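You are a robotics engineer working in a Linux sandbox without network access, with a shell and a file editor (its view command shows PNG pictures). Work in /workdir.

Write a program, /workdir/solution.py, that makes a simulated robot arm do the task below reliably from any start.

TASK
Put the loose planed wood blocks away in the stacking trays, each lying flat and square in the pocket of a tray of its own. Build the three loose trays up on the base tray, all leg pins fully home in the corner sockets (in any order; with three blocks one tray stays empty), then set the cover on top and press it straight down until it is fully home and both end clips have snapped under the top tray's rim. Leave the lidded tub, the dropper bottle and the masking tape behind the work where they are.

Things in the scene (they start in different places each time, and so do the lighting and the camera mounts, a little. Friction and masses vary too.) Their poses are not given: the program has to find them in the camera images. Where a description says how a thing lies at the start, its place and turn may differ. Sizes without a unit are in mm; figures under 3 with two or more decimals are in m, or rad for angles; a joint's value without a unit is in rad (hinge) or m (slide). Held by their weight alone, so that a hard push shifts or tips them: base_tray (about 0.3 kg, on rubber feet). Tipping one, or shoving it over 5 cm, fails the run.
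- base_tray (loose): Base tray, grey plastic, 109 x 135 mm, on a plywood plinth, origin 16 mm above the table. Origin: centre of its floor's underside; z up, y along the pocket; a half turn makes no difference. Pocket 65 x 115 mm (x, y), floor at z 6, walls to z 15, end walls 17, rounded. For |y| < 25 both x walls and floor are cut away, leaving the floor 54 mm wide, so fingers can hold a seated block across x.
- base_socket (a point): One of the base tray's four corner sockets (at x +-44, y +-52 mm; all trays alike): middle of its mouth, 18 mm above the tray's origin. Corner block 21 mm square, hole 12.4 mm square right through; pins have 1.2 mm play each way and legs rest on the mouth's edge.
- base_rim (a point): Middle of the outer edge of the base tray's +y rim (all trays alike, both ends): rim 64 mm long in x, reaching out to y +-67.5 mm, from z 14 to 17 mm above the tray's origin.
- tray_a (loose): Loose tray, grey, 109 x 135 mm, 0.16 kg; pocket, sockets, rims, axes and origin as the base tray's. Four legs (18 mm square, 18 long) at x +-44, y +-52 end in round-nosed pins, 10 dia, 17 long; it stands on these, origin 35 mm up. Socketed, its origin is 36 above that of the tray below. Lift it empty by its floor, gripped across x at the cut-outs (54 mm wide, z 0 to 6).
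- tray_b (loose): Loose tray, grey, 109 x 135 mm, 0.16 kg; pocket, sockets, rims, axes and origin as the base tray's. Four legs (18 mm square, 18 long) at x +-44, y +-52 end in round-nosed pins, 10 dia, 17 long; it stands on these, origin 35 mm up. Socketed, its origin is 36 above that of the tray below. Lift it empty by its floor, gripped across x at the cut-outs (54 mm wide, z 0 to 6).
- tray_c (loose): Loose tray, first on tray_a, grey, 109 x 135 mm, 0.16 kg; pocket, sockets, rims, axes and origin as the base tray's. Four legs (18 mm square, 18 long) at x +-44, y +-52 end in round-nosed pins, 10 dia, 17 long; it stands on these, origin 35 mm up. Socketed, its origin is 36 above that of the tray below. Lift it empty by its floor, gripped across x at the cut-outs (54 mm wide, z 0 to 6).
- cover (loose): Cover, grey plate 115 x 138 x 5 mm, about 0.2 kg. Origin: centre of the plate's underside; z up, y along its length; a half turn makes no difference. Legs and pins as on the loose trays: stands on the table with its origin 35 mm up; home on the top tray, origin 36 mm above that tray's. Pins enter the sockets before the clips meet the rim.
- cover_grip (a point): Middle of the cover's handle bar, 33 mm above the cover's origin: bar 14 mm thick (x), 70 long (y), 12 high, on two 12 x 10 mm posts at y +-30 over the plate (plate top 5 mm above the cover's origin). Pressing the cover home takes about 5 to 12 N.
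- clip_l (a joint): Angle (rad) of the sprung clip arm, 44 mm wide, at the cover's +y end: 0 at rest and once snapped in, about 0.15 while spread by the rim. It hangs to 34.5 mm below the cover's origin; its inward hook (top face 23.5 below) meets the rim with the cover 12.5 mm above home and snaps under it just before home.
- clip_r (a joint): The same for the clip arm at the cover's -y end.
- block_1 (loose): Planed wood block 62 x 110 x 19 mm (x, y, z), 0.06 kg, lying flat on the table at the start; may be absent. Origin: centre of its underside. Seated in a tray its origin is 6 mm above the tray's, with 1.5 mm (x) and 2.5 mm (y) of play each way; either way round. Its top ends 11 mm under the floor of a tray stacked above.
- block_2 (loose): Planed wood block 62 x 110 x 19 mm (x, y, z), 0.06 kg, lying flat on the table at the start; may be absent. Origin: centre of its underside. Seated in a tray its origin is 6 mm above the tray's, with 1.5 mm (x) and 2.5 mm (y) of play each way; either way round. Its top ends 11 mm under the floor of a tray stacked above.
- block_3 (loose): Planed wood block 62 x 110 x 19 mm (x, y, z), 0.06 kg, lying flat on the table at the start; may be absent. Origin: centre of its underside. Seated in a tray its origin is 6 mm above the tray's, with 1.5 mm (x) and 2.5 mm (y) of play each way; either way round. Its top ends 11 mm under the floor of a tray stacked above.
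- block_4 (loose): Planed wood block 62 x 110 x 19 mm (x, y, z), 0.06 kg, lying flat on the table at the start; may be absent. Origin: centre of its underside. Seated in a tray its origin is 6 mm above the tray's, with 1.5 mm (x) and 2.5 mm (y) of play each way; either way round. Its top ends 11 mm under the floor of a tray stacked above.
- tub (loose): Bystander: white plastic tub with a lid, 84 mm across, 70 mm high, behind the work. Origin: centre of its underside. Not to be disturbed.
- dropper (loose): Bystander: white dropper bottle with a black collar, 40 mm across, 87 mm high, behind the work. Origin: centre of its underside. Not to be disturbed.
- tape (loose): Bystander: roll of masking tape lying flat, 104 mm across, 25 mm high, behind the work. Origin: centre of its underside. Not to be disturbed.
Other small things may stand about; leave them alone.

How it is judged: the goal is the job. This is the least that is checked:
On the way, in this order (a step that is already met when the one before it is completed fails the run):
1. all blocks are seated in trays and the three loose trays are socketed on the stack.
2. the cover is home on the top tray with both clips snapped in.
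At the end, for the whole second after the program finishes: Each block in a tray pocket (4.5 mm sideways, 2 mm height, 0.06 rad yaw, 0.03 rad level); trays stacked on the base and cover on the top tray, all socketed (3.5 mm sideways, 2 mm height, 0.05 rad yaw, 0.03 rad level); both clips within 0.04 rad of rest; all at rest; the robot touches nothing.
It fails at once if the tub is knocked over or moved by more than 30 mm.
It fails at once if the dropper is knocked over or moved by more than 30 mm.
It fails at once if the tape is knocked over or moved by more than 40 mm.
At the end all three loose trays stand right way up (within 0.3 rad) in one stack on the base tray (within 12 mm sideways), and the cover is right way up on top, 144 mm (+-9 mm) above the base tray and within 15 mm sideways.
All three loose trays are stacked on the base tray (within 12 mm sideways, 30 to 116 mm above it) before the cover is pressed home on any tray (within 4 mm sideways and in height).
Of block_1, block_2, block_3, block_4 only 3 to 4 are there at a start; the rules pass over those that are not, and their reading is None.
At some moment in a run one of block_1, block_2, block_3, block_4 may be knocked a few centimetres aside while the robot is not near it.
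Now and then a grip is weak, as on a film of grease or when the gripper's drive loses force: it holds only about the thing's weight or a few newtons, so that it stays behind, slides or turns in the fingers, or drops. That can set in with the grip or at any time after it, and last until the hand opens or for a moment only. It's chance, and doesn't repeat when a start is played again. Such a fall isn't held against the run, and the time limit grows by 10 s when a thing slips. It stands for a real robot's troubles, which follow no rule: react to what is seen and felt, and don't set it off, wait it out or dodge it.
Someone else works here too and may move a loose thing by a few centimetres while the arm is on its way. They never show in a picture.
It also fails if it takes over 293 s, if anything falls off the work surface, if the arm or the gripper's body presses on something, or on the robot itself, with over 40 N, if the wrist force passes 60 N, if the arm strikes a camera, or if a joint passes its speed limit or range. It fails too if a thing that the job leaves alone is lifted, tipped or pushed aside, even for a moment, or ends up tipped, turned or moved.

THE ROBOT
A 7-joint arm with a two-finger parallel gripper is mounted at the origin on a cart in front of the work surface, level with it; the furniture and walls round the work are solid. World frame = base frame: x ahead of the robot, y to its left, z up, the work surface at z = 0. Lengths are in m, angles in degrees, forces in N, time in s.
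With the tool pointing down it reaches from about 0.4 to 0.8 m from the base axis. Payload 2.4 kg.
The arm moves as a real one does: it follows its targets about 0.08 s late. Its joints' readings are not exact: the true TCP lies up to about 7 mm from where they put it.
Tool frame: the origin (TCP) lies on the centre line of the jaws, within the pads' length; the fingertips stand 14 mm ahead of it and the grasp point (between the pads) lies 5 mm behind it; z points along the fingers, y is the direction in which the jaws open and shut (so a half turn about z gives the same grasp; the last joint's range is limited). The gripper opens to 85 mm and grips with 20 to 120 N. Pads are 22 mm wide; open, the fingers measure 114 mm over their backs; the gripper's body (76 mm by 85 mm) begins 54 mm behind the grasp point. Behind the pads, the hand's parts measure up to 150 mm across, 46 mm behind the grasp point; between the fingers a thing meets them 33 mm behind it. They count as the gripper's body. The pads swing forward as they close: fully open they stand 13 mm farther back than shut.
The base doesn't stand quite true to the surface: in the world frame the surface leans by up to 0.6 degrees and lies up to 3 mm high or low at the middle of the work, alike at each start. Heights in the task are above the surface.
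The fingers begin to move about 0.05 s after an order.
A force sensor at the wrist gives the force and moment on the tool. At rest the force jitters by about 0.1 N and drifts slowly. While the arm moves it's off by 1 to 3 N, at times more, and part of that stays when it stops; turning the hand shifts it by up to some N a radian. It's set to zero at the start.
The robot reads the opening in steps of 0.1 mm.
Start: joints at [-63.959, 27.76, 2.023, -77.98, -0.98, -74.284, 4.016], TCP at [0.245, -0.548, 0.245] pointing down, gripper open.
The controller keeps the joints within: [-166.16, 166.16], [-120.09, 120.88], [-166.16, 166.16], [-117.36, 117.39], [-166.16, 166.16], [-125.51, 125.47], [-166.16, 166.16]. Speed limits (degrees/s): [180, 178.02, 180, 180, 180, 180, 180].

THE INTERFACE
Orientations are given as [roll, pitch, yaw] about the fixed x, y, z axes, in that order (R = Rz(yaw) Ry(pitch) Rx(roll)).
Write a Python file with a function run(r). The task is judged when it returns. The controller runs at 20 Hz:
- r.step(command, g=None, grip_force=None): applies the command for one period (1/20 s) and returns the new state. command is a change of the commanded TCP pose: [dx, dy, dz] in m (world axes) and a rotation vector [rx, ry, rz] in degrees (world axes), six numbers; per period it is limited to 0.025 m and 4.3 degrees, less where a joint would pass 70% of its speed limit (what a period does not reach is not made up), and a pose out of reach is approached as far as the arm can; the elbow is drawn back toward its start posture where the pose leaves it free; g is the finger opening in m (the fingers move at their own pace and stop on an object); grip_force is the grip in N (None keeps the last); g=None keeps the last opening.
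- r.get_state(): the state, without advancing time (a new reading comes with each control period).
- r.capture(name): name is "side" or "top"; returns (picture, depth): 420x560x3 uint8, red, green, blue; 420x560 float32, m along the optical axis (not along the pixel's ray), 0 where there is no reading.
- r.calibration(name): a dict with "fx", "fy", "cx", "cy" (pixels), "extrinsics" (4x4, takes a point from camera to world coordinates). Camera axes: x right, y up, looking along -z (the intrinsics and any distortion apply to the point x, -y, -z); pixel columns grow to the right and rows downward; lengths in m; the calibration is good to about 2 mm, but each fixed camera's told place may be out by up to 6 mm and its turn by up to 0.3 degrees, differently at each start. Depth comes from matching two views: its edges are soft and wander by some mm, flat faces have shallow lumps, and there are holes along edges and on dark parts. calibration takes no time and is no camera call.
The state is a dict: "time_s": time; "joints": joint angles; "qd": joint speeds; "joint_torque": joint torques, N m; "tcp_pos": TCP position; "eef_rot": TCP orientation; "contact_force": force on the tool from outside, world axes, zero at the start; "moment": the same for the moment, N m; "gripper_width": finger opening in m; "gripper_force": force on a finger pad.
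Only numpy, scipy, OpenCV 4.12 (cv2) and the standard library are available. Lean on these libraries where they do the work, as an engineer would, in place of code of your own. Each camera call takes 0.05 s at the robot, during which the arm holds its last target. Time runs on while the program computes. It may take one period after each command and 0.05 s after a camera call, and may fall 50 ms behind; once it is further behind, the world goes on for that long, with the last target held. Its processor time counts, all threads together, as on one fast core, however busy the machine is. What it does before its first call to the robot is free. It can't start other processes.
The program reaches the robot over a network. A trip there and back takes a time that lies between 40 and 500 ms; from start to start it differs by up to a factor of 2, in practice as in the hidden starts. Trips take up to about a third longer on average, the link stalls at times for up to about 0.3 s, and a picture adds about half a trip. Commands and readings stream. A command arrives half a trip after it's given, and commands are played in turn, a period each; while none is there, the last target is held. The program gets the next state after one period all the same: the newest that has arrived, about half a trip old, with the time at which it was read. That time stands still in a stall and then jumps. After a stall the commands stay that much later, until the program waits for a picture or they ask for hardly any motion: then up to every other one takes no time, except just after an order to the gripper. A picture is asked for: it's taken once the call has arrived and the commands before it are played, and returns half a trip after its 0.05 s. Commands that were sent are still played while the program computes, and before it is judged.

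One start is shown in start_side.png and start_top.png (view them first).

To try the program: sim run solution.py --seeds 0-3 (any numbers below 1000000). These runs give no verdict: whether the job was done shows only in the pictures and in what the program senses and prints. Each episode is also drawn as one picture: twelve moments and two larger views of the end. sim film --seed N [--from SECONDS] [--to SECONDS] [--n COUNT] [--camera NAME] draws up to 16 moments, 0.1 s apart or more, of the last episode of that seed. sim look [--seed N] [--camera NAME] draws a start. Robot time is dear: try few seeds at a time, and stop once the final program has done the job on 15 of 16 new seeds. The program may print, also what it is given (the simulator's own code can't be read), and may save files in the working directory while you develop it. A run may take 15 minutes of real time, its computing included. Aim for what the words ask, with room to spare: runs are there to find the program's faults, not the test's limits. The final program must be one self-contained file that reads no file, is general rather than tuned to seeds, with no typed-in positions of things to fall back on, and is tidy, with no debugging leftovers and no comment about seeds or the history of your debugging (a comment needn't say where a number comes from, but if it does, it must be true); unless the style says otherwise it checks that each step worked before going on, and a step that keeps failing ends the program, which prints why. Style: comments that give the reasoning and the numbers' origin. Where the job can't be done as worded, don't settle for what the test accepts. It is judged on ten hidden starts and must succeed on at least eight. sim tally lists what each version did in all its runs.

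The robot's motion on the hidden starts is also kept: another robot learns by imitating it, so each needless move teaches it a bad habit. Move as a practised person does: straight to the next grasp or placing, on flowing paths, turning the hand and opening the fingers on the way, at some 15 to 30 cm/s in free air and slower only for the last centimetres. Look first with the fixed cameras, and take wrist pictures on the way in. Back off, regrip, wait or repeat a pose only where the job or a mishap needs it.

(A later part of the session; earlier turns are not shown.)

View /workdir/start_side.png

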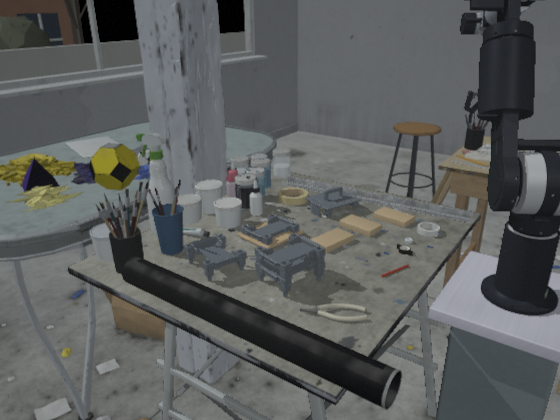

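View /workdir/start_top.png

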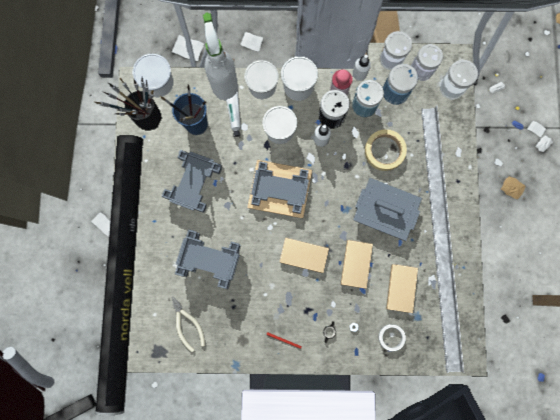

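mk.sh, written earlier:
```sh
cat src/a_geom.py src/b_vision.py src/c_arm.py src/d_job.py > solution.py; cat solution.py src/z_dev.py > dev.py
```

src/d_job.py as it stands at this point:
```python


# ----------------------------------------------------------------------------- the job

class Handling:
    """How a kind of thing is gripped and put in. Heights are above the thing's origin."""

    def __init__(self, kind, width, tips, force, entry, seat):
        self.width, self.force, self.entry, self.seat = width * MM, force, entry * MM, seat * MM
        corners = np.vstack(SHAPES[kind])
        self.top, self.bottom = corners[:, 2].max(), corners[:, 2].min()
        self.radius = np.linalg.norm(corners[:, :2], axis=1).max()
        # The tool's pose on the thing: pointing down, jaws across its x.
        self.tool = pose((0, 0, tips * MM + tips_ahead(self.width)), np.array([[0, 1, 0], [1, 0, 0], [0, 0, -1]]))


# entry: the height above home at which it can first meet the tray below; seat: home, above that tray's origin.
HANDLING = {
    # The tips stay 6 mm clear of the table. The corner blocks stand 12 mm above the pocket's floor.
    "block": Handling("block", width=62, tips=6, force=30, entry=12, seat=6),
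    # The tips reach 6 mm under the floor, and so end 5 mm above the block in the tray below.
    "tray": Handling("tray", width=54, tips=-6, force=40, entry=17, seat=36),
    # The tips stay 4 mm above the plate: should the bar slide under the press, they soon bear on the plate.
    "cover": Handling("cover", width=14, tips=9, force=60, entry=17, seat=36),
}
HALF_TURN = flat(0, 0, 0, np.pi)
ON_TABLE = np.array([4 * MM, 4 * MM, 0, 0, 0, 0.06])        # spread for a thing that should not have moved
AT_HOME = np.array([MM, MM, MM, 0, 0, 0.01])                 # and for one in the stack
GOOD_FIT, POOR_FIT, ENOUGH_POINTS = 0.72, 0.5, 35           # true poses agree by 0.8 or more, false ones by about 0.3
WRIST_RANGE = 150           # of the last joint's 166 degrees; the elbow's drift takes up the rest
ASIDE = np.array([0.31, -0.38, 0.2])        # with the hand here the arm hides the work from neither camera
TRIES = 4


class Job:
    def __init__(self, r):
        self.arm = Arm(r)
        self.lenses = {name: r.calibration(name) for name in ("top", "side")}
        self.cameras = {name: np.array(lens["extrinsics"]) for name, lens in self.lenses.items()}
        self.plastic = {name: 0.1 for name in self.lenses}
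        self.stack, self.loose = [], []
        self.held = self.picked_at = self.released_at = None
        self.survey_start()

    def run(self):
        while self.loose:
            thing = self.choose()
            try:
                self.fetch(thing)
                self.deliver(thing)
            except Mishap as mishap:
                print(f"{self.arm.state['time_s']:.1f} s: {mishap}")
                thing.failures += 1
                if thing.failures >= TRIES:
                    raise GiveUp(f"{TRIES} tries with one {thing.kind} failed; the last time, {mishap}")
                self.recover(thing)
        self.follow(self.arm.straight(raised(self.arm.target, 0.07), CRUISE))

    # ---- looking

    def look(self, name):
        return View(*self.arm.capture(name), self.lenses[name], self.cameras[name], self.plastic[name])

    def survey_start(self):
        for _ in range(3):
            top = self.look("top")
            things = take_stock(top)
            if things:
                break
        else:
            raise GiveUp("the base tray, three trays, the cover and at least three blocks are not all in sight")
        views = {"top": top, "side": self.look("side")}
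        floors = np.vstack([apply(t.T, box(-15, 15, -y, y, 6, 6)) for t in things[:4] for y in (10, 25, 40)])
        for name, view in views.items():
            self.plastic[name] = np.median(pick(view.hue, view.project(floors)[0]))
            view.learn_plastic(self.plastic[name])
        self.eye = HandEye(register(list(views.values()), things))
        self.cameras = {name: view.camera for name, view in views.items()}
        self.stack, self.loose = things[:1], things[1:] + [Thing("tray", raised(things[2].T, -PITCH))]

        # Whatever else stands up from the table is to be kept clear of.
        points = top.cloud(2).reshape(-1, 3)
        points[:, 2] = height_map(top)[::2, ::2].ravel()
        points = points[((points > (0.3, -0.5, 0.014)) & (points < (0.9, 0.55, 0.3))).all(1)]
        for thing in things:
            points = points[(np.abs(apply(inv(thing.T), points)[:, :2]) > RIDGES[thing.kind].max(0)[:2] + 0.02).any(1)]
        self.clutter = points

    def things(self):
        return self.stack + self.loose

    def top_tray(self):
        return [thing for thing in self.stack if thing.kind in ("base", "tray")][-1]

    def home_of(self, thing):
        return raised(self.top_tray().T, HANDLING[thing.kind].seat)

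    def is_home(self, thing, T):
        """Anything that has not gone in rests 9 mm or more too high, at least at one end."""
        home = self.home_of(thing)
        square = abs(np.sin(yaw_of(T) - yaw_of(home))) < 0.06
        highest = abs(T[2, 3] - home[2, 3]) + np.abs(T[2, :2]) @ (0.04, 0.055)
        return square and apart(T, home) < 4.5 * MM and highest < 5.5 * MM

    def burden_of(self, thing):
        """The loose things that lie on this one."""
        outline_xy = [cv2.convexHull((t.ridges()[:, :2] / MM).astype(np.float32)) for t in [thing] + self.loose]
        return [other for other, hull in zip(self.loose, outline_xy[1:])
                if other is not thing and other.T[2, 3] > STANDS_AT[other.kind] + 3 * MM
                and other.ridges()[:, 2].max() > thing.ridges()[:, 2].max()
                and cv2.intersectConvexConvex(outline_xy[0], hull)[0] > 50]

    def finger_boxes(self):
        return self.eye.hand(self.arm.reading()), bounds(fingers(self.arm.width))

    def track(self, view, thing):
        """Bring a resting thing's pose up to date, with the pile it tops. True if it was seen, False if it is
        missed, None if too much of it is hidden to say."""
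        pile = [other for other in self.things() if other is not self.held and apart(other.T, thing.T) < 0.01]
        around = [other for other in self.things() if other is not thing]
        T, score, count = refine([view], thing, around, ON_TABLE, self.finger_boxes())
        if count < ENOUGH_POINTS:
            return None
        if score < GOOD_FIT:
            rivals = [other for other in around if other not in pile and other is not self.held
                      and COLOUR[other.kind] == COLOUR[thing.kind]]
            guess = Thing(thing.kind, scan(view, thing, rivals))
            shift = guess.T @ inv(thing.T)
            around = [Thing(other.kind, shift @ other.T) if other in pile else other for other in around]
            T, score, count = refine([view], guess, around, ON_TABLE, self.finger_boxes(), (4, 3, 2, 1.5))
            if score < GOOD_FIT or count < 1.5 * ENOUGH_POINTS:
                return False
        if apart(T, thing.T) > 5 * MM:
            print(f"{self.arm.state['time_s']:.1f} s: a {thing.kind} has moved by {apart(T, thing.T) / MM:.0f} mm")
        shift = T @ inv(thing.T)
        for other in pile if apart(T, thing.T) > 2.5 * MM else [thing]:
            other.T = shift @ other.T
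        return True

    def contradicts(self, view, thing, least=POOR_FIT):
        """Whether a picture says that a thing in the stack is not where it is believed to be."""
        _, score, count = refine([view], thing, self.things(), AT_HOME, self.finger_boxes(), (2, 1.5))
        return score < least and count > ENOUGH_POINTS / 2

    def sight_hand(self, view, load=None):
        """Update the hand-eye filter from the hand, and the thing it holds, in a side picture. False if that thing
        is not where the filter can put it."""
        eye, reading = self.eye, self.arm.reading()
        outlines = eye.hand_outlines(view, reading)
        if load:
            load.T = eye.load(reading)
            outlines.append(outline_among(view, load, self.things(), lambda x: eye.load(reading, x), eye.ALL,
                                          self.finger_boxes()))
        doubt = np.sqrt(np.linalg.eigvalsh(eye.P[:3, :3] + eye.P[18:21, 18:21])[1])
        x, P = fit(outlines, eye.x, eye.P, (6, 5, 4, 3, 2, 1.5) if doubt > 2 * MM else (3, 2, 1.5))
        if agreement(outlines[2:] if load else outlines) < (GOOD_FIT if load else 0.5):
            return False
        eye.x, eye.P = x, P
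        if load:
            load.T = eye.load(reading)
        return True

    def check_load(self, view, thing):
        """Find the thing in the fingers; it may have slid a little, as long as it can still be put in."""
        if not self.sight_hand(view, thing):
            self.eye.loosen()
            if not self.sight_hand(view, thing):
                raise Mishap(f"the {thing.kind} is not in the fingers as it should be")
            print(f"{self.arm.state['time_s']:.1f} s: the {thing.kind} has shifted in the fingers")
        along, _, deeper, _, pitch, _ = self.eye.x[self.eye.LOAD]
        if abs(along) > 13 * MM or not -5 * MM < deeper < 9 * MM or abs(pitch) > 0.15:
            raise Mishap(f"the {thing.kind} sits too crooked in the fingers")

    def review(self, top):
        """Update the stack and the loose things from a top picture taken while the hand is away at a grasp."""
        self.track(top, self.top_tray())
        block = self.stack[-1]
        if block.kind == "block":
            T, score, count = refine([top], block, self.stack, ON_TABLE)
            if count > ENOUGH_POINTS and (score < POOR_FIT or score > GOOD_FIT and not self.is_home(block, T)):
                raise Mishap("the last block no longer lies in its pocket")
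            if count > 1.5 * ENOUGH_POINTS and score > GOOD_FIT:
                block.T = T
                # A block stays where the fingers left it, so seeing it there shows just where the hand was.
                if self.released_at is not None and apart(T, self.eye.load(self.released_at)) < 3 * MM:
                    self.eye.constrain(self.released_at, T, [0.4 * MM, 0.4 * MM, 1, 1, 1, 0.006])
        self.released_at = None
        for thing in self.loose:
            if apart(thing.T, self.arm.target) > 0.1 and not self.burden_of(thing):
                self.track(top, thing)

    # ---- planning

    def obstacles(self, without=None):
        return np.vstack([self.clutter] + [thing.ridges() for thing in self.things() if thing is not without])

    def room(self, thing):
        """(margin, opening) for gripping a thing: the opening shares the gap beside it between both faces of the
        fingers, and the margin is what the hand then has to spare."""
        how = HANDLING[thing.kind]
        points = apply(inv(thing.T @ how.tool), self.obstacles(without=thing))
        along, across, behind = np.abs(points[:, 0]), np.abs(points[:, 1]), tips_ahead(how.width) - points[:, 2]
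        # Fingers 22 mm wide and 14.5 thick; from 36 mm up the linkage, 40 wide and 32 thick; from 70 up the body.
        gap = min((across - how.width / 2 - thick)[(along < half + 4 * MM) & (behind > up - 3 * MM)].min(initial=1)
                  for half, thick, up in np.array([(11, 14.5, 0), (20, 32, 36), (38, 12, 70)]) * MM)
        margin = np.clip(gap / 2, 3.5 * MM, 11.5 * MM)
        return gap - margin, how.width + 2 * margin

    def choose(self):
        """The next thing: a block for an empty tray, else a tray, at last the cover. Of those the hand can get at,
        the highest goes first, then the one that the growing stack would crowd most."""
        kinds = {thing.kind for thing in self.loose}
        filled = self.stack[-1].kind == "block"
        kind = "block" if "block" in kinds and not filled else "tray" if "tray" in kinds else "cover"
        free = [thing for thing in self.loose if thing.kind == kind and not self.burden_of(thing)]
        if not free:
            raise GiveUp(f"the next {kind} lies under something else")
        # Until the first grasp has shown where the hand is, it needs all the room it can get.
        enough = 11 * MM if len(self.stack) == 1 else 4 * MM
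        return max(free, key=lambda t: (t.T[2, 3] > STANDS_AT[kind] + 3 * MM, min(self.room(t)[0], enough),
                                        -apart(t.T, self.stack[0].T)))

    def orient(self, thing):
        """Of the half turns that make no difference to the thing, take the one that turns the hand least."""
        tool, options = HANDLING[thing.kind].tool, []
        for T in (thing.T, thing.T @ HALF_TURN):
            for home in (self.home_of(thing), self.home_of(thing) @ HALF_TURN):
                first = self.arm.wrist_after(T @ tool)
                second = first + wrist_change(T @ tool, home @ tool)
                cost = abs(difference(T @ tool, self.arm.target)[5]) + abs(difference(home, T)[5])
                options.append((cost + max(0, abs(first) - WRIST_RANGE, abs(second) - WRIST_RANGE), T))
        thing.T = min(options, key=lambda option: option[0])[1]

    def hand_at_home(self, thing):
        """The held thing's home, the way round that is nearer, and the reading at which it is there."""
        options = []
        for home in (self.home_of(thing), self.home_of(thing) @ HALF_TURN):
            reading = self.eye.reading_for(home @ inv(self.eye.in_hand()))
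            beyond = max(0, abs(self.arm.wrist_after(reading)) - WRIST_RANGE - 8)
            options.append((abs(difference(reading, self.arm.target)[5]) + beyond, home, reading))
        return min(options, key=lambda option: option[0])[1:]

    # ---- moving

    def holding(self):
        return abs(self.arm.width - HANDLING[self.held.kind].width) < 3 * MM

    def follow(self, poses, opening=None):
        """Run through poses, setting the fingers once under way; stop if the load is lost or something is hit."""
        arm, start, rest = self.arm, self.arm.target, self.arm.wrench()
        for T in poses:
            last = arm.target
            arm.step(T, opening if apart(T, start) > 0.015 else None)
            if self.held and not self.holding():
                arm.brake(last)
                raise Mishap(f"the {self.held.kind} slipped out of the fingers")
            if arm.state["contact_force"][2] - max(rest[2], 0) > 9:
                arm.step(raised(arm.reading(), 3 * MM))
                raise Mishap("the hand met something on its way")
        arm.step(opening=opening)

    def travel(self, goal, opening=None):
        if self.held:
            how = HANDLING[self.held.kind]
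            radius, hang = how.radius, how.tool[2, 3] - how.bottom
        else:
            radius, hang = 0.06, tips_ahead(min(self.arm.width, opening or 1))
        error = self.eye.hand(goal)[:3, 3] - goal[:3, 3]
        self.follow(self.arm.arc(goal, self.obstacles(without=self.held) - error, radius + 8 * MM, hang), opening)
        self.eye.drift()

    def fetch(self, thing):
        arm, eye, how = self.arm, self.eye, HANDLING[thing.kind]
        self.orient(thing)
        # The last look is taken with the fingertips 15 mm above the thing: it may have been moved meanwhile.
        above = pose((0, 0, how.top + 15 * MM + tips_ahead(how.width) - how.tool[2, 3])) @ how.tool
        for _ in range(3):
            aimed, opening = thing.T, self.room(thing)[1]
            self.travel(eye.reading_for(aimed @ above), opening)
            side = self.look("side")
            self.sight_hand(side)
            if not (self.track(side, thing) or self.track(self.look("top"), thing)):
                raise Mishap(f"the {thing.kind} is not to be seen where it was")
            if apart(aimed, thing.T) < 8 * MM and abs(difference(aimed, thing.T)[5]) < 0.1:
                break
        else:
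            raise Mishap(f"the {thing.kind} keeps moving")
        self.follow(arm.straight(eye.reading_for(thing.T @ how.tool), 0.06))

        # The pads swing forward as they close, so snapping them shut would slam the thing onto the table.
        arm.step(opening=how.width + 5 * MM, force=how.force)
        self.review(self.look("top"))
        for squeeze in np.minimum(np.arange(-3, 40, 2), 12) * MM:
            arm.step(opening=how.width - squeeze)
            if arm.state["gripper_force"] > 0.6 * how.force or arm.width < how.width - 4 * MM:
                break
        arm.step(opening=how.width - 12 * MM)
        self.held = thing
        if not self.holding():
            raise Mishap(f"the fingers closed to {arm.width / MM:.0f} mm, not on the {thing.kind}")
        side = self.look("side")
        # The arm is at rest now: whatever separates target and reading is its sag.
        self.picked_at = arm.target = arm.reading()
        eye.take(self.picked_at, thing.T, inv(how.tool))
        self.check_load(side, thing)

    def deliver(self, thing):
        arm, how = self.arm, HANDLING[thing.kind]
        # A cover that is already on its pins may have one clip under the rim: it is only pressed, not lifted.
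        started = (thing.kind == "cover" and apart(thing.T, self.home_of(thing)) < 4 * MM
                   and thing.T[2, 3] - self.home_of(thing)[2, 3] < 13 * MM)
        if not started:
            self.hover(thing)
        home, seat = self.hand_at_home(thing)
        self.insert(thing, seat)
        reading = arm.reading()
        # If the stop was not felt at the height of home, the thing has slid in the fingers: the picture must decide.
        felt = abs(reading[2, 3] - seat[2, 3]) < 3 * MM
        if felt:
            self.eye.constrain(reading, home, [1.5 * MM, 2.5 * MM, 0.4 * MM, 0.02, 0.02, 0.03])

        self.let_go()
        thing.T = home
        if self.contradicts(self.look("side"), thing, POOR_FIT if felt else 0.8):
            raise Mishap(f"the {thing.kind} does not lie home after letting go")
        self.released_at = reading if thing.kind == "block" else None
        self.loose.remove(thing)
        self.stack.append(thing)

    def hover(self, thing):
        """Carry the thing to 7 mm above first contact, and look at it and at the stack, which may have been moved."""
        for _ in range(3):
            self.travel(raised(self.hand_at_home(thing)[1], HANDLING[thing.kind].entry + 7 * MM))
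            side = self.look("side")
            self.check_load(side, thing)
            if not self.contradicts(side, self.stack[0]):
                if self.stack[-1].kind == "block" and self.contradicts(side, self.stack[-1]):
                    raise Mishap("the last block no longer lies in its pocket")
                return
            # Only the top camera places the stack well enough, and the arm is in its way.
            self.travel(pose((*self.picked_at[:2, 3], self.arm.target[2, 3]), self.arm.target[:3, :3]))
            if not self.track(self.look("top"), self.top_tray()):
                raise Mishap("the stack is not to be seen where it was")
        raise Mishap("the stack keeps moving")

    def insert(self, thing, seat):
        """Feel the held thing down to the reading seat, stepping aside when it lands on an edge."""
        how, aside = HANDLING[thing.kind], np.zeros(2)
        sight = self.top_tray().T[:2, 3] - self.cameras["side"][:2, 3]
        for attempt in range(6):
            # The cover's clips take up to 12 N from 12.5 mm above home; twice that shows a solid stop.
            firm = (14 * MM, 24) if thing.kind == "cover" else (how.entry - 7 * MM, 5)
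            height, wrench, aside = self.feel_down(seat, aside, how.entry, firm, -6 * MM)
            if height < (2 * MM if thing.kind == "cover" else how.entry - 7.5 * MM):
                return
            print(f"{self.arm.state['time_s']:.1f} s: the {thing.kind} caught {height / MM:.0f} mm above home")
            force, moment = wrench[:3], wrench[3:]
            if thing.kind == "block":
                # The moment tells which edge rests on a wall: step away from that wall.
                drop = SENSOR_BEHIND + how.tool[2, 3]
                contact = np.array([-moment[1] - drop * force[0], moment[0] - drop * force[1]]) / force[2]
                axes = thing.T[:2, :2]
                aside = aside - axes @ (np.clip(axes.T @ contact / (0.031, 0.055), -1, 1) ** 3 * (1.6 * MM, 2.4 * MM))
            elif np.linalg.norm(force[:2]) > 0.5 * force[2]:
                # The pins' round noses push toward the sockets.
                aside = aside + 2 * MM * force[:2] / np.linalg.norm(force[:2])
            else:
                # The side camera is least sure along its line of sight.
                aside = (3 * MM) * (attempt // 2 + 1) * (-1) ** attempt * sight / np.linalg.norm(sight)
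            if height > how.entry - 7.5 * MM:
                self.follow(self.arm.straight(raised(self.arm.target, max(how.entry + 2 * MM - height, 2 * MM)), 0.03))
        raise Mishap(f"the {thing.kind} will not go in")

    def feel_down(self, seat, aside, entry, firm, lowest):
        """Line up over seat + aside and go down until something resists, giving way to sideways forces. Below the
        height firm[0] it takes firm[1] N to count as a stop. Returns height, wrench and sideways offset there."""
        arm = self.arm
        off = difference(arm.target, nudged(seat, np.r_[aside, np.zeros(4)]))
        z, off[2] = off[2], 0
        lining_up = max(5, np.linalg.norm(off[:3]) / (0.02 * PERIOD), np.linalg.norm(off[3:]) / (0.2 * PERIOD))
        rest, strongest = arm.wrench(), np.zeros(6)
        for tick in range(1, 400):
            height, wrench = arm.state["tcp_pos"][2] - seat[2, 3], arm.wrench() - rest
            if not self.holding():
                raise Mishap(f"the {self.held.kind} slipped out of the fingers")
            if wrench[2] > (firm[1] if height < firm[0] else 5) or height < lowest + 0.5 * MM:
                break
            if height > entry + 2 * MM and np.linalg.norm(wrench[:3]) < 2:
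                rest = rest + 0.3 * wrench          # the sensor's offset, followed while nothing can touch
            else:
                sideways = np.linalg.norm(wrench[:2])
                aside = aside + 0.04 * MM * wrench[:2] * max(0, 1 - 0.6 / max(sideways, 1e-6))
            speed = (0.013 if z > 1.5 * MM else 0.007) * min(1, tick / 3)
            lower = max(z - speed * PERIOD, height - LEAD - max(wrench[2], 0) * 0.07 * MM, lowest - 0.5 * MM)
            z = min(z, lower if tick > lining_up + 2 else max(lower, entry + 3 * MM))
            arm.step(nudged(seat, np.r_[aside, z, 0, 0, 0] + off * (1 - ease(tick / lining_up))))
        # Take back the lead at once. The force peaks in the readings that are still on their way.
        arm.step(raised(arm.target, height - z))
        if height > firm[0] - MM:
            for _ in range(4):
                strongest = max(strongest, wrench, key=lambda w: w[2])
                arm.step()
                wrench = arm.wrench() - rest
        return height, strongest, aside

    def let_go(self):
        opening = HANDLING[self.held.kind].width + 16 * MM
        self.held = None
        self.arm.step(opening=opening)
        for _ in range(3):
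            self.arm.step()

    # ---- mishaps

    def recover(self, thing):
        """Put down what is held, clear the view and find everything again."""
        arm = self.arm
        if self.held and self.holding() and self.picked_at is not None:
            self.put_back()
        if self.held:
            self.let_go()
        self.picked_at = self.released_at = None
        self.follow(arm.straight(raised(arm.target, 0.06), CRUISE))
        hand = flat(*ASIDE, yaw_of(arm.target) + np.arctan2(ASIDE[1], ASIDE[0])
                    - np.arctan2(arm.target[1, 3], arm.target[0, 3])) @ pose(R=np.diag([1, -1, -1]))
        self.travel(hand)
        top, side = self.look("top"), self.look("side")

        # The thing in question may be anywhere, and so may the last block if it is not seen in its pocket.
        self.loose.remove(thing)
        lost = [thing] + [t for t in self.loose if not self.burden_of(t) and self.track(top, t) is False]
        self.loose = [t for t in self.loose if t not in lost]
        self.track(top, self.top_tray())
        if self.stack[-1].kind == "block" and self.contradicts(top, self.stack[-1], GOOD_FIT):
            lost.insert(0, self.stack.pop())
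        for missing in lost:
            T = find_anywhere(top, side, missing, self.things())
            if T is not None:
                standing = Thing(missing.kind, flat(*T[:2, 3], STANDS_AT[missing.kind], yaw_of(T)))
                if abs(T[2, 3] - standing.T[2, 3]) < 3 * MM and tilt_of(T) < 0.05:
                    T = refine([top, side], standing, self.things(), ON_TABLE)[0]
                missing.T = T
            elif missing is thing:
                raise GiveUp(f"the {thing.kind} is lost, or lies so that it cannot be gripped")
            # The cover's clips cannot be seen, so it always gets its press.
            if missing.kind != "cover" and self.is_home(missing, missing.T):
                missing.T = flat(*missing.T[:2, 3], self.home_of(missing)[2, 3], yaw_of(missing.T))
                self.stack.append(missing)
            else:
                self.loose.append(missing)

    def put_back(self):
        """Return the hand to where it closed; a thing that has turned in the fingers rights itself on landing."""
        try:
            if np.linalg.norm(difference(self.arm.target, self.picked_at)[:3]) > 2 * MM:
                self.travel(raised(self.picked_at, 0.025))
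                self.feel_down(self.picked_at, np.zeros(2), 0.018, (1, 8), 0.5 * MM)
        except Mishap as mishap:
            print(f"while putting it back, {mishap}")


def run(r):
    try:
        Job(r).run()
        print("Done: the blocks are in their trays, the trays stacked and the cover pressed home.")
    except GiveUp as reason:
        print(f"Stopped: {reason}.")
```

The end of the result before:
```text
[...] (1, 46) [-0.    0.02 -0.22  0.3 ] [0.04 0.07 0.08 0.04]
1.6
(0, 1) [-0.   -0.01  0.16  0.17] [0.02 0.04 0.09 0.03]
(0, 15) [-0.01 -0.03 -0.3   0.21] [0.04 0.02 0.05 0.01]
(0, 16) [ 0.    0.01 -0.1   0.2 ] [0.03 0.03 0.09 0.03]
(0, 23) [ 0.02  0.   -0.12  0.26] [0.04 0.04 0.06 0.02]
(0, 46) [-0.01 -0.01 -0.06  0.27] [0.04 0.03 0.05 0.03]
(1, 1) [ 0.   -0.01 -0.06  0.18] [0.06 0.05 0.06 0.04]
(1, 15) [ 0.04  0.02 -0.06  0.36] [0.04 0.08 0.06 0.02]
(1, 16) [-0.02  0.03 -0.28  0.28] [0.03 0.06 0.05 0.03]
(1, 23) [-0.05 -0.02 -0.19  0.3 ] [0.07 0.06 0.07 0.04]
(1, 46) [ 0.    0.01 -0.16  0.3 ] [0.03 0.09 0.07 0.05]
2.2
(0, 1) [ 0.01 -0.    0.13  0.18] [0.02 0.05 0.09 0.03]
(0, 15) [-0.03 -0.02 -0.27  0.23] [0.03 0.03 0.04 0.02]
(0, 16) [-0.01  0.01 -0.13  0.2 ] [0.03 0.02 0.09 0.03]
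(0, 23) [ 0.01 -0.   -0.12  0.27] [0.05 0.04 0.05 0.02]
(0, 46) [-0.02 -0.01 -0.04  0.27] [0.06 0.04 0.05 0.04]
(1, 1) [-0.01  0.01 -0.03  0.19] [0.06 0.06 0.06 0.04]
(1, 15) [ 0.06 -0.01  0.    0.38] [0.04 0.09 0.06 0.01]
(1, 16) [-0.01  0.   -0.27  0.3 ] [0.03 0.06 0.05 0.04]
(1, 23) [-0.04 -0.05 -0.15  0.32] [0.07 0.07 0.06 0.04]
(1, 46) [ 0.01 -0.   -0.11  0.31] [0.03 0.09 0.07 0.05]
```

```bash
cd /workdir; python3 - <<'E'
def rep(s,a,b):
    assert a in s,a
    return s.replace(a,b)
s=open('src/d_job.py').read()
a=s.index("            if count > 1.5 * ENOUGH_POINTS and score > GOOD_FIT:\n                block.T"); b=s.index("        for thing in self.loose:\n            if apart(thing.T, self.arm.target)")
s=s[:a]+s[b:]
s=rep(s,'''            T, score, count = refine([top], block, self.stack, ON_TABLE)
            if count > ENOUGH_POINTS and (score < POOR_FIT or score > GOOD_FIT and not self.is_home(block, T)):
                raise Mishap("the last block no longer lies in its pocket")
''','')
s=rep(s,'''        block = self.stack[-1]
        if block.kind == "block":
''','''        self.check_last_block(top)
''')
s=rep(s,'''                if self.stack[-1].kind == "block" and self.contradicts(side, self.stack[-1]):
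                    raise Mishap("the last block no longer lies in its pocket")
''','''                self.check_last_block(side)
''')
s=rep(s,'''    def sight_hand(''','''    def check_last_block(self, view):
        if self.stack[-1].kind == "block" and self.contradicts(view, self.stack[-1]):
            raise Mishap("the last block no longer lies in its pocket")

    def sight_hand(''')
s=rep(s,"        self.released_at = reading if thing.kind == \"block\" else None\n","")
s=s.replace(" = self.released_at = None"," = None")
s=rep(s,"/ force[2]\n","/ max(force[2], 1)\n")
assert 'released_at' not in s
open('src/d_job.py','w').write(s)
E
sh mk.sh; cat > show.sh <<'E'
grep -v -E "refine.*score (0\.[89]|1\.0).* [0-9]{1,2}ms" logs/$1.txt | sed -E 's/ err \[[^]]*\]//' | cut -c1-230
E
time sim run dev.py --seeds 1-2; ls logs
```

```text
seed 1: ran (81.29 s, 0.21 s of it while the program computed)
  peaks (forces smoothed over 0.04 s; joint_speed as a share of its limit): {'wrist_N': 30.33, 'joint_speed': 0.49}; upsets: ['block_3 knocked at 34.6 s']
  printed:
    41.1 s: a block has moved by 70 mm
    66.3 s: the block has shifted in the fingers
    Done: the blocks are in their trays, the trays stacked and the cover pressed home.
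    log 39280_6160 wall [349.67152070999146, 155.92035460472107] 1332 43
seed 2: ran (76.38 s, 0.27 s of it while the program computed)
  peaks (forces smoothed over 0.04 s; joint_speed as a share of its limit): {'wrist_N': 30.51, 'joint_speed': 0.45}; upsets: ['block_1 was moved 19 mm at 2.8 s', 'block_4 knocked at 46.1 s']
  printed:
    5.8 s: a block has moved by 19 mm
    Done: the blocks are in their trays, the trays stacked and the cover pressed home.
    log 37895_5382 wall [273.89548683166504, 188.6101372241974] 1213 37
seed 1 drawn, picture: /workdir/pics/film_11_1.png
seed 2 drawn, picture: /workdir/pics/film_11_2.png
2 run
37895_5382.c0
37895_5382.c1
37895_5382.pkl
37895_5382.txt
39280_6160.c0
39280_6160.c1
39280_6160.pkl
39280_6160.txt
replay.out

real	9m7.248s
user	0m0.115s
sys	0m0.043s
```

```bash
cd /workdir; sh show.sh 39280_6160; echo; sh show.sh 37895_5382
```

View /workdir/pics/film_11_1.png

```text
  0.53 #0 c1 start lean [  0.     0.     1.72 -10.3   -0.36   0.  ] {'top': np.float32(0.205264), 'side': np.float32(0.18115449)} 8
  0.53 #0 c1 FETCH block [436.19 140.68   0.  ] 42 room [11.02 84.04]
  4.58 #72 c2   sight True [(20, 16), (53, 0)] dhand [-0.31 -0.55 -1.97]  lag [-0.07 -0.09  1.25] 40ms
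  6.42 #97 c4   sight True [(20, 16), (52, 2), (39, 2)] dhand [ 1.75 -2.74 -1.17] dload [-0.4  -0.37  0.04  0.94 -0.94 -0.76] inhand [-3.57  0.03  0.01  0.68 -1.99  0.1 ] lag [0. 0. 0.] 51ms
  6.42 #97 c4 DELIVER w 61.3 f 31.2
  8.32 #129 c5   sight True [(21, 13), (56, 0), (49, 0)] dhand [-2.52  0.99  0.65] dload [-1.7  -1.92 -0.23 -2.76  3.55 -5.44] inhand [-0.55  0.1   0.89  0.03 -0.47  0.28] lag [0.37 0.61 0.21] 103ms
 11.02 #183 c5   FEEL h -5.57 aside [0. 0.] w [0. 0. 0. 0. 0. 0.] maxlat 0.4 n 54
 11.52 #187 c6 FETCH tray [430.75 282.59  71.  ] -4 room [121.73  77.  ]
 13.86 #228 c7   sight True [(24, 18), (69, 0)] dhand [0.38 0.12 0.3 ]  lag [ 0.17 -0.31  0.09] 16ms
 16.04 #259 c9   sight True [(22, 20), (65, 0), (57, 0)] dhand [ 0.33 -0.43 -0.23] dload [ 0.39  0.09 -0.04  0.1  -0.17  1.51] inhand [-0.46 -0.02 -0.44  0.05  1.08 -0.39] lag [0. 0. 0.] 40ms
 16.04 #259 c9 DELIVER w 52.8 f 40.8
 18.42 #301 c10   sight True [(22, 13), (58, 0), (61, 7)] dhand [-0.22  0.09  0.15] dload [-0.24  0.2  -0.11 -2.99 -0.38 -1.43] inhand [-0.58 -0.03 -0.18 -0.76  2.13 -0.1 ] lag [ 0.37 -0.45  0.71] 40ms
 18.42 #301 c10    refine side block d [-0.07 -0.04 -0.01  0.    0.    0.26] score 0.60 n 4  7ms
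 20.68 #346 c10   FEEL h 1.16 aside [-0.19  0.61] w [0. 0. 0. 0. 0. 0.] maxlat 3.9 n 45
 21.18 #350 c11 FETCH block [418.8   19.89   0.  ] 75 room [49.39 85.  ]
 23.38 #388 c12   sight True [(21, 12), (57, 0)] dhand [-0.09 -0.05  0.14]  lag [0.57 0.09 0.74] 15ms
 25.22 #414 c14   sight True [(21, 13), (57, 0), (65, 0)] dhand [ 0.1  -0.58 -0.01] dload [-0.15 -0.55  0.07 -0.38  0.23 -0.41] inhand [-0.25  0.03  0.09  0.2  -1.28  0.19] lag [0. 0. 0.] 27ms
 25.22 #414 c14 DELIVER w 61.3 f 29.8
 27.33 #449 c15   sight True [(22, 11), (58, 0), (27, 0)] dhand [ 0.25 -0.04  0.46] dload [ 0.3  -0.44  0.53 -2.05 -0.29  1.84] inhand [ 0.14  0.09  0.02  0.54  0.12 -0.57] lag [-0.06  0.44 -0.22] 31ms
 29.12 #485 c15   FEEL h 1.41 aside [0. 0.] w [0. 0. 0. 0. 0. 0.] maxlat 2.4 n 36
 29.62 #489 c16 FETCH tray [ 629.98 -134.71   35.  ] 140 room [258.41  77.  ]
 31.62 #523 c17   sight True [(19, 12), (51, 0)] dhand [-0.06 -0.04  0.14]  lag [ 0.09  0.95 -0.75] 11ms
 33.70 #553 c19   sight True [(21, 10), (51, 0), (69, 2)] dhand [ 0.07  0.25 -0.09] dload [-0.07  0.09 -0.04  0.85  1.6   0.86] inhand [ 0.2   0.01  0.06 -1.01  0.83 -0.36] lag [0. 0. 0.] 27ms
 33.70 #553 c19 DELIVER w 52.7 f 41.9
 35.78 #590 c20   sight True [(20, 15), (58, 0), (79, 3)] dhand [-0.17  0.33 -0.09] dload [-0.12  0.47 -0.12  2.21  0.63 -3.42] inhand [ 0.09 -0.09  0.09 -0.82  0.65  1.07] lag [-0.37 -0.66 -0.25] 32ms
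 38.02 #634 c20   FEEL h 0.77 aside [0. 0.] w [0. 0. 0. 0. 0. 0.] maxlat 1.3 n 44
 38.49 #638 c21 FETCH block [ 454.24 -118.59    0.  ] 88 room [29.48 85.  ]
 41.09 #681 c22   sight True [(21, 13), (54, 0)] dhand [ 0.06  0.01 -0.  ]  lag [-0.87  0.3  -0.23] 27ms
 41.09 #681 c22    refine side block d [0. 0. 0. 0. 0. 0.] score 0.00 n 44  8ms
 42.47 #702 c23   sight True [(20, 15), (54, 0)] dhand [-0.28 -0.09 -0.01]  lag [ 0.03  0.95 -0.02] 30ms
 44.38 #729 c25   sight True [(19, 13), (54, 0), (64, 0)] dhand [-0.04 -0.1  -0.02] dload [ 0.   -0.11  0.01 -0.22 -0.64  0.35] inhand [ 0.33  0.   -0.31 -0.13  0.34 -0.16] lag [0. 0. 0.] 35ms
 44.38 #729 c25 DELIVER w 61.3 f 32.6
 46.73 #769 c26   sight True [(23, 13), (58, 0), (30, 1)] dhand [-0.04 -0.43  0.42] dload [-0.01 -0.95  0.5  -3.11 -0.75  0.93] inhand [ 0.82  0.12 -0.39  0.44  2.37 -0.73] lag [-0.1   0.21 -0.16] 39ms
 48.51 #805 c26   FEEL h 1.17 aside [0. 0.] w [0. 0. 0. 0. 0. 0.] maxlat 1.2 n 36
 48.98 #809 c27 FETCH tray [430.79 283.12  35.  ] -4 room [51.38 77.  ]
 51.36 #850 c28   sight True [(21, 21), (66, 0)] dhand [ 0.24  0.22 -0.08]  lag [-0.09  0.56  0.14] 19ms
 53.45 #880 c30   sight True [(20, 22), (63, 0), (163, 3)] dhand [-0.07  0.12  0.03] dload [-0.08  0.06  0.02 -2.95 -2.43  0.07] inhand [ 0.12  0.01 -0.04  2.15  2.33 -0.03] lag [0. 0. 0.] 39ms
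 53.45 #880 c30 DELIVER w 52.7 f 41.6
 56.01 #925 c31   sight True [(28, 8), (61, 0), (71, 0)] dhand [ 0.03  0.08 -0.26] dload [-0.01  0.1  -0.23  0.28  1.49 -0.1 ] inhand [ 0.09  0.05 -0.07  0.97  1.49 -0.  ] lag [0.02 0.8  0.65] 47ms
 56.01 #925 c31    refine side block d [ 0.02  0.1  -0.16  0.    0.    1.48] score 0.79 n 13  7ms
 58.42 #973 c31   FEEL h 0.91 aside [-0.03  0.  ] w [0. 0. 0. 0. 0. 0.] maxlat 2.7 n 48
 58.91 #977 c32 FETCH block [ 415.65 -236.75    0.  ] 90 room [586.34  85.  ]
 61.69 #1026 c33   sight True [(22, 13), (52, 0)] dhand [ 0.04 -0.04  0.11]  lag [-0.16 -0.12  0.45] 15ms
 63.66 #1053 c35   sight True [(19, 14), (51, 0), (62, 0)] dhand [ 0.08 -0.07 -0.06] dload [ 0.04 -0.08  0.02 -1.38 -0.53  0.19] inhand [-0.19  0.    0.33 -0.94 -0.76 -0.1 ] lag [0. 0. 0.] 31ms
 63.66 #1053 c35 DELIVER w 61.2 f 32.8
 66.33 #1101 c36   sight False [(28, 8), (61, 0), (14, 9)] dhand [0. 0. 0.] dload [0. 0. 0. 0. 0. 0.] inhand [-0.19  0.    0.33 -0.94 -0.76 -0.1 ] lag [-0.21  0.51  0.14] 38ms
 66.33 #1101 c36   sight True [(28, 8), (61, 0), (36, 0)] dhand [-0.29 -0.18  0.1 ] dload [-0.43  0.33 -5.79 -0.2  12.49  0.2 ] inhand [ -0.72   0.01   6.21 -13.27  -4.19  -0.17] lag [-0.21  0.51  0.14] 78ms
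 67.88 #1132 c36   FEEL h 2.20 aside [0. 0.] w [0. 0. 0. 0. 0. 0.] maxlat 1.6 n 31
 68.40 #1136 c37 FETCH cover [604.18 297.73  35.  ] 42 room [139.48  37.  ]
 70.65 #1175 c38   sight True [(25, 13), (64, 0)] dhand [ 0.11  0.74 -0.14]  lag [ 0.18 -0.18  0.21] 19ms
 72.83 #1207 c40   sight True [(17, 16), (58, 0), (152, 6)] dhand [-0.06 -0.08  0.  ] dload [-0.12 -0.02 -0.02  1.99  3.53  0.62] inhand [ 0.26  0.   -0.42 -1.29 -3.01 -0.37] lag [0. 0. 0.] 35ms
 72.83 #1207 c40 DELIVER w 13.0 f 58.6
 75.35 #1250 c41   sight True [(28, 9), (63, 0), (46, 8)] dhand [ 0.11 -0.09 -0.39] dload [ 0.15 -0.23 -0.25 -0.84  0.66  1.24] inhand [ 0.42  0.01 -0.56 -2.17 -1.74 -1.07] lag [ 0.1   0.76 -0.36] 43ms
 75.35 #1250 c41    refine side block d [0. 0. 0. 0. 0. 0.] score 0.00 n 0  3ms
 78.26 #1308 c41   FEEL h 0.27 aside [-0.93  0.11] w [0. 0. 0. 0. 0. 0.] maxlat 7.1 n 58

  0.64 #0 c1 start lean [ 0.    0.   -0.42 -6.33  6.66  0.  ] {'top': np.float32(0.14760019), 'side': np.float32(0.13346782)} 7
  0.64 #0 c1 FETCH block [470.48  44.14   0.  ] 142 room [20.42 85.  ]
  4.42 #66 c2   sight True [(27, 8), (50, 0)] dhand [ 3.2  -0.23  0.59]  lag [ 0.34 -0.77  1.5 ] 27ms
  5.77 #84 c3    refine top block d [ 4.05 -7.36  0.    0.    0.   -7.48] score 0.68 n 96  7ms
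  6.52 #93 c4   sight True [(26, 9), (54, 0), (45, 2)] dhand [ 3.14 -3.94 -1.39] dload [ 3.98 -2.95 -0.   -2.04 -2.59 -0.9 ] inhand [-1.23 -0.01 -0.06  0.51  1.85  0.1 ] lag [0. 0. 0.] 51ms
  6.52 #93 c4 DELIVER w 61.3 f 33.3
  8.47 #124 c5   sight True [(21, 15), (54, 0), (53, 0)] dhand [0.03 0.16 0.54] dload [ 0.14  0.54  0.27 -0.02 -0.36 -0.79] inhand [-1.69 -0.01  0.2   0.82 -2.51  0.36] lag [-0.45 -0.47  0.27] 39ms
 10.62 #167 c5   FEEL h 0.49 aside [-0.01  0.  ] w [0. 0. 0. 0. 0. 0.] maxlat 2.1 n 43
 11.20 #171 c6 FETCH tray [608.92 213.69  71.  ] 64 room [203.7  77. ]
 13.57 #211 c7   sight True [(20, 19), (38, 23)] dhand [1.62 0.76 0.92]  lag [-0.84 -0.89 -0.36] 15ms
 14.97 #233 c8    refine top base d [-0.25 -0.02  0.    0.    0.   -0.21] score 0.78 n 181  8ms
 15.81 #242 c9   sight True [(19, 19), (39, 20), (48, 7)] dhand [ 0.21 -0.92 -0.45] dload [-0.49 -0.65  0.02  1.66  2.39 -1.59] inhand [-0.57  0.07 -0.58  1.09 -3.54  0.26] lag [0. 0. 0.] 35ms
 15.81 #242 c9 DELIVER w 52.8 f 41.8
 18.27 #283 c10   sight True [(28, 7), (54, 0), (68, 7)] dhand [ 0.51 -0.54  0.71] dload [ 0.98  0.71  1.15  0.52 -0.76 -2.25] inhand [-1.89 -0.02 -1.02  0.45 -3.29  0.44] lag [-0.33  0.26 -0.57] 36ms
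 21.30 #344 c10   FEEL h 0.81 aside [0. 0.] w [0. 0. 0. 0. 0. 0.] maxlat 1.3 n 61
 21.95 #348 c11 FETCH block [ 445.53 -144.54    0.  ] 83 room [ 7.09 76.18]
 24.67 #395 c12   sight True [(28, 4), (54, 0)] dhand [ 0.5   0.02 -0.04]  lag [-0.77 -0.05 -0.12] 24ms
 26.83 #422 c14   sight True [(24, 2), (51, 1), (49, 0)] dhand [-0.41  0.18 -0.28] dload [ 0.17  0.11  0.05  0.36  0.58 -0.55] inhand [ 0.33 -0.   -0.33  0.15 -0.93  0.07] lag [0. 0. 0.] 43ms
 26.83 #422 c14 DELIVER w 61.3 f 33.4
 29.37 #465 c15   sight True [(23, 11), (51, 4), (39, 0)] dhand [-0.31 -0.01 -0.07] dload [-0.35 -0.07 -0.45 -4.39 -0.54 -0.17] inhand [ 0.29 -0.05  0.05 -0.05 -3.04  0.1 ] lag [-0.4  -0.45  0.54] 27ms
 31.78 #513 c15   FEEL h 0.35 aside [-0.02  0.01] w [0. 0. 0. 0. 0. 0.] maxlat 2.2 n 48
 32.48 #517 c16 FETCH tray [608.36 212.88  35.  ] 64 room [172.7  77. ]
 34.88 #556 c17   sight True [(19, 18), (35, 23)] dhand [0.04 0.04 0.06]  lag [-0.66 -0.47 -0.09] 19ms
 37.18 #588 c19   sight True [(15, 19), (35, 22), (131, 4)] dhand [0.05 0.28 0.08] dload [ 0.15  0.27 -0.   -1.15 -0.92 -1.53] inhand [-0.36  0.03  0.12  0.95  1.03  0.58] lag [0. 0. 0.] 24ms
 37.18 #588 c19 DELIVER w 52.8 f 41.9
 39.83 #631 c20   sight True [(30, 5), (57, 0), (71, 8)] dhand [-0.16 -0.37  0.24] dload [-0.13 -0.39  0.41 -2.16  1.1  -0.77] inhand [-0.37  0.07 -0.05  0.96 -1.22  0.76] lag [-0.4   0.27 -0.67] 43ms
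 42.38 #682 c20   FEEL h 0.62 aside [0. 0.] w [0. 0. 0. 0. 0. 0.] maxlat 0.7 n 51
 42.94 #686 c21 FETCH block [ 443.79 -236.7     0.  ] 93 room [246.38  85.  ]
 45.71 #732 c22   sight True [(33, 1), (38, 10)] dhand [ 0.14 -0.1   0.41]  lag [-0.17  0.38 -0.8 ] 27ms
 47.76 #759 c24   sight True [(30, 0), (41, 10), (62, 0)] dhand [ 0.06  0.05 -0.07] dload [ 0.04  0.05  0.01 -0.1   0.05  0.1 ] inhand [ 0.1   0.   -0.13 -0.07 -1.43 -0.02] lag [0. 0. 0.] 34ms
 47.76 #759 c24 DELIVER w 61.3 f 33.2
 50.46 #806 c25   sight True [(27, 9), (58, 0), (44, 1)] dhand [ 0.07  0.25 -0.51] dload [ 0.08  0.26 -0.46  0.58 -0.42 -0.32] inhand [ 0.1   0.   -0.19 -0.34 -1.08  0.15] lag [-0.22 -0.35  0.3 ] 34ms
 52.45 #846 c25   FEEL h 0.35 aside [0. 0.] w [0. 0. 0. 0. 0. 0.] maxlat 1.4 n 40
 53.00 #850 c26 FETCH tray [ 581.1  -155.96   35.  ] -1 room [186.6  77. ]
 55.03 #885 c27   sight True [(31, 0), (54, 0)] dhand [-0.17  0.03 -0.53]  lag [-0.02 -0.17  0.23] 19ms
 57.37 #915 c29   sight True [(30, 1), (52, 0), (86, 9)] dhand [-0.06  0.16  0.39] dload [-0.13 -0.08 -0.04 -0.49  0.4   0.49] inhand [-0.39 -0.06  0.41  0.02  0.47 -0.26] lag [0. 0. 0.] 40ms
 57.37 #915 c29 DELIVER w 52.8 f 41.2
 59.69 #954 c30   sight True [(27, 8), (59, 0), (75, 6)] dhand [-0.65 -0.32  0.41] dload [-0.68 -0.4  -0.06  0.17 -3.84 -0.45] inhand [-0.47 -0.08  0.88 -2.56  2.34 -0.  ] lag [0.33 0.46 0.54] 43ms
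 62.19 #1004 c30   FEEL h 0.65 aside [0. 0.] w [0. 0. 0. 0. 0. 0.] maxlat 1.5 n 50
 62.74 #1008 c31 FETCH cover [440.96 211.31  35.  ] 163 room [321.56  37.  ]
 65.26 #1051 c32   sight True [(33, 8), (56, 10)] dhand [0.13 0.1  0.08]  lag [ 0.34 -0.39 -0.05] 16ms
 67.68 #1084 c34   sight True [(28, 13), (39, 18), (159, 1)] dhand [ 0.04 -0.14 -0.12] dload [ 0.12  0.1  -0.08  2.84  3.82 -0.17] inhand [ 0.2   0.02 -0.28  4.1   0.55  0.12] lag [0. 0. 0.] 36ms
 67.68 #1084 c34 DELIVER w 13.1 f 58.7
 70.24 #1128 c35   sight True [(31, 7), (61, 0), (78, 3)] dhand [ 0.12 -0.14  0.27] dload [ 0.19  0.04  0.37 -0.36  1.46 -0.82] inhand [ 0.4   0.03 -0.38  5.34  0.13  0.53] lag [-0.04  0.62  0.69] 49ms
 73.29 #1189 c35   FEEL h 0.08 aside [-0.86  0.13] w [0. 0. 0. 0. 0. 0.] maxlat 6.6 n 61
```

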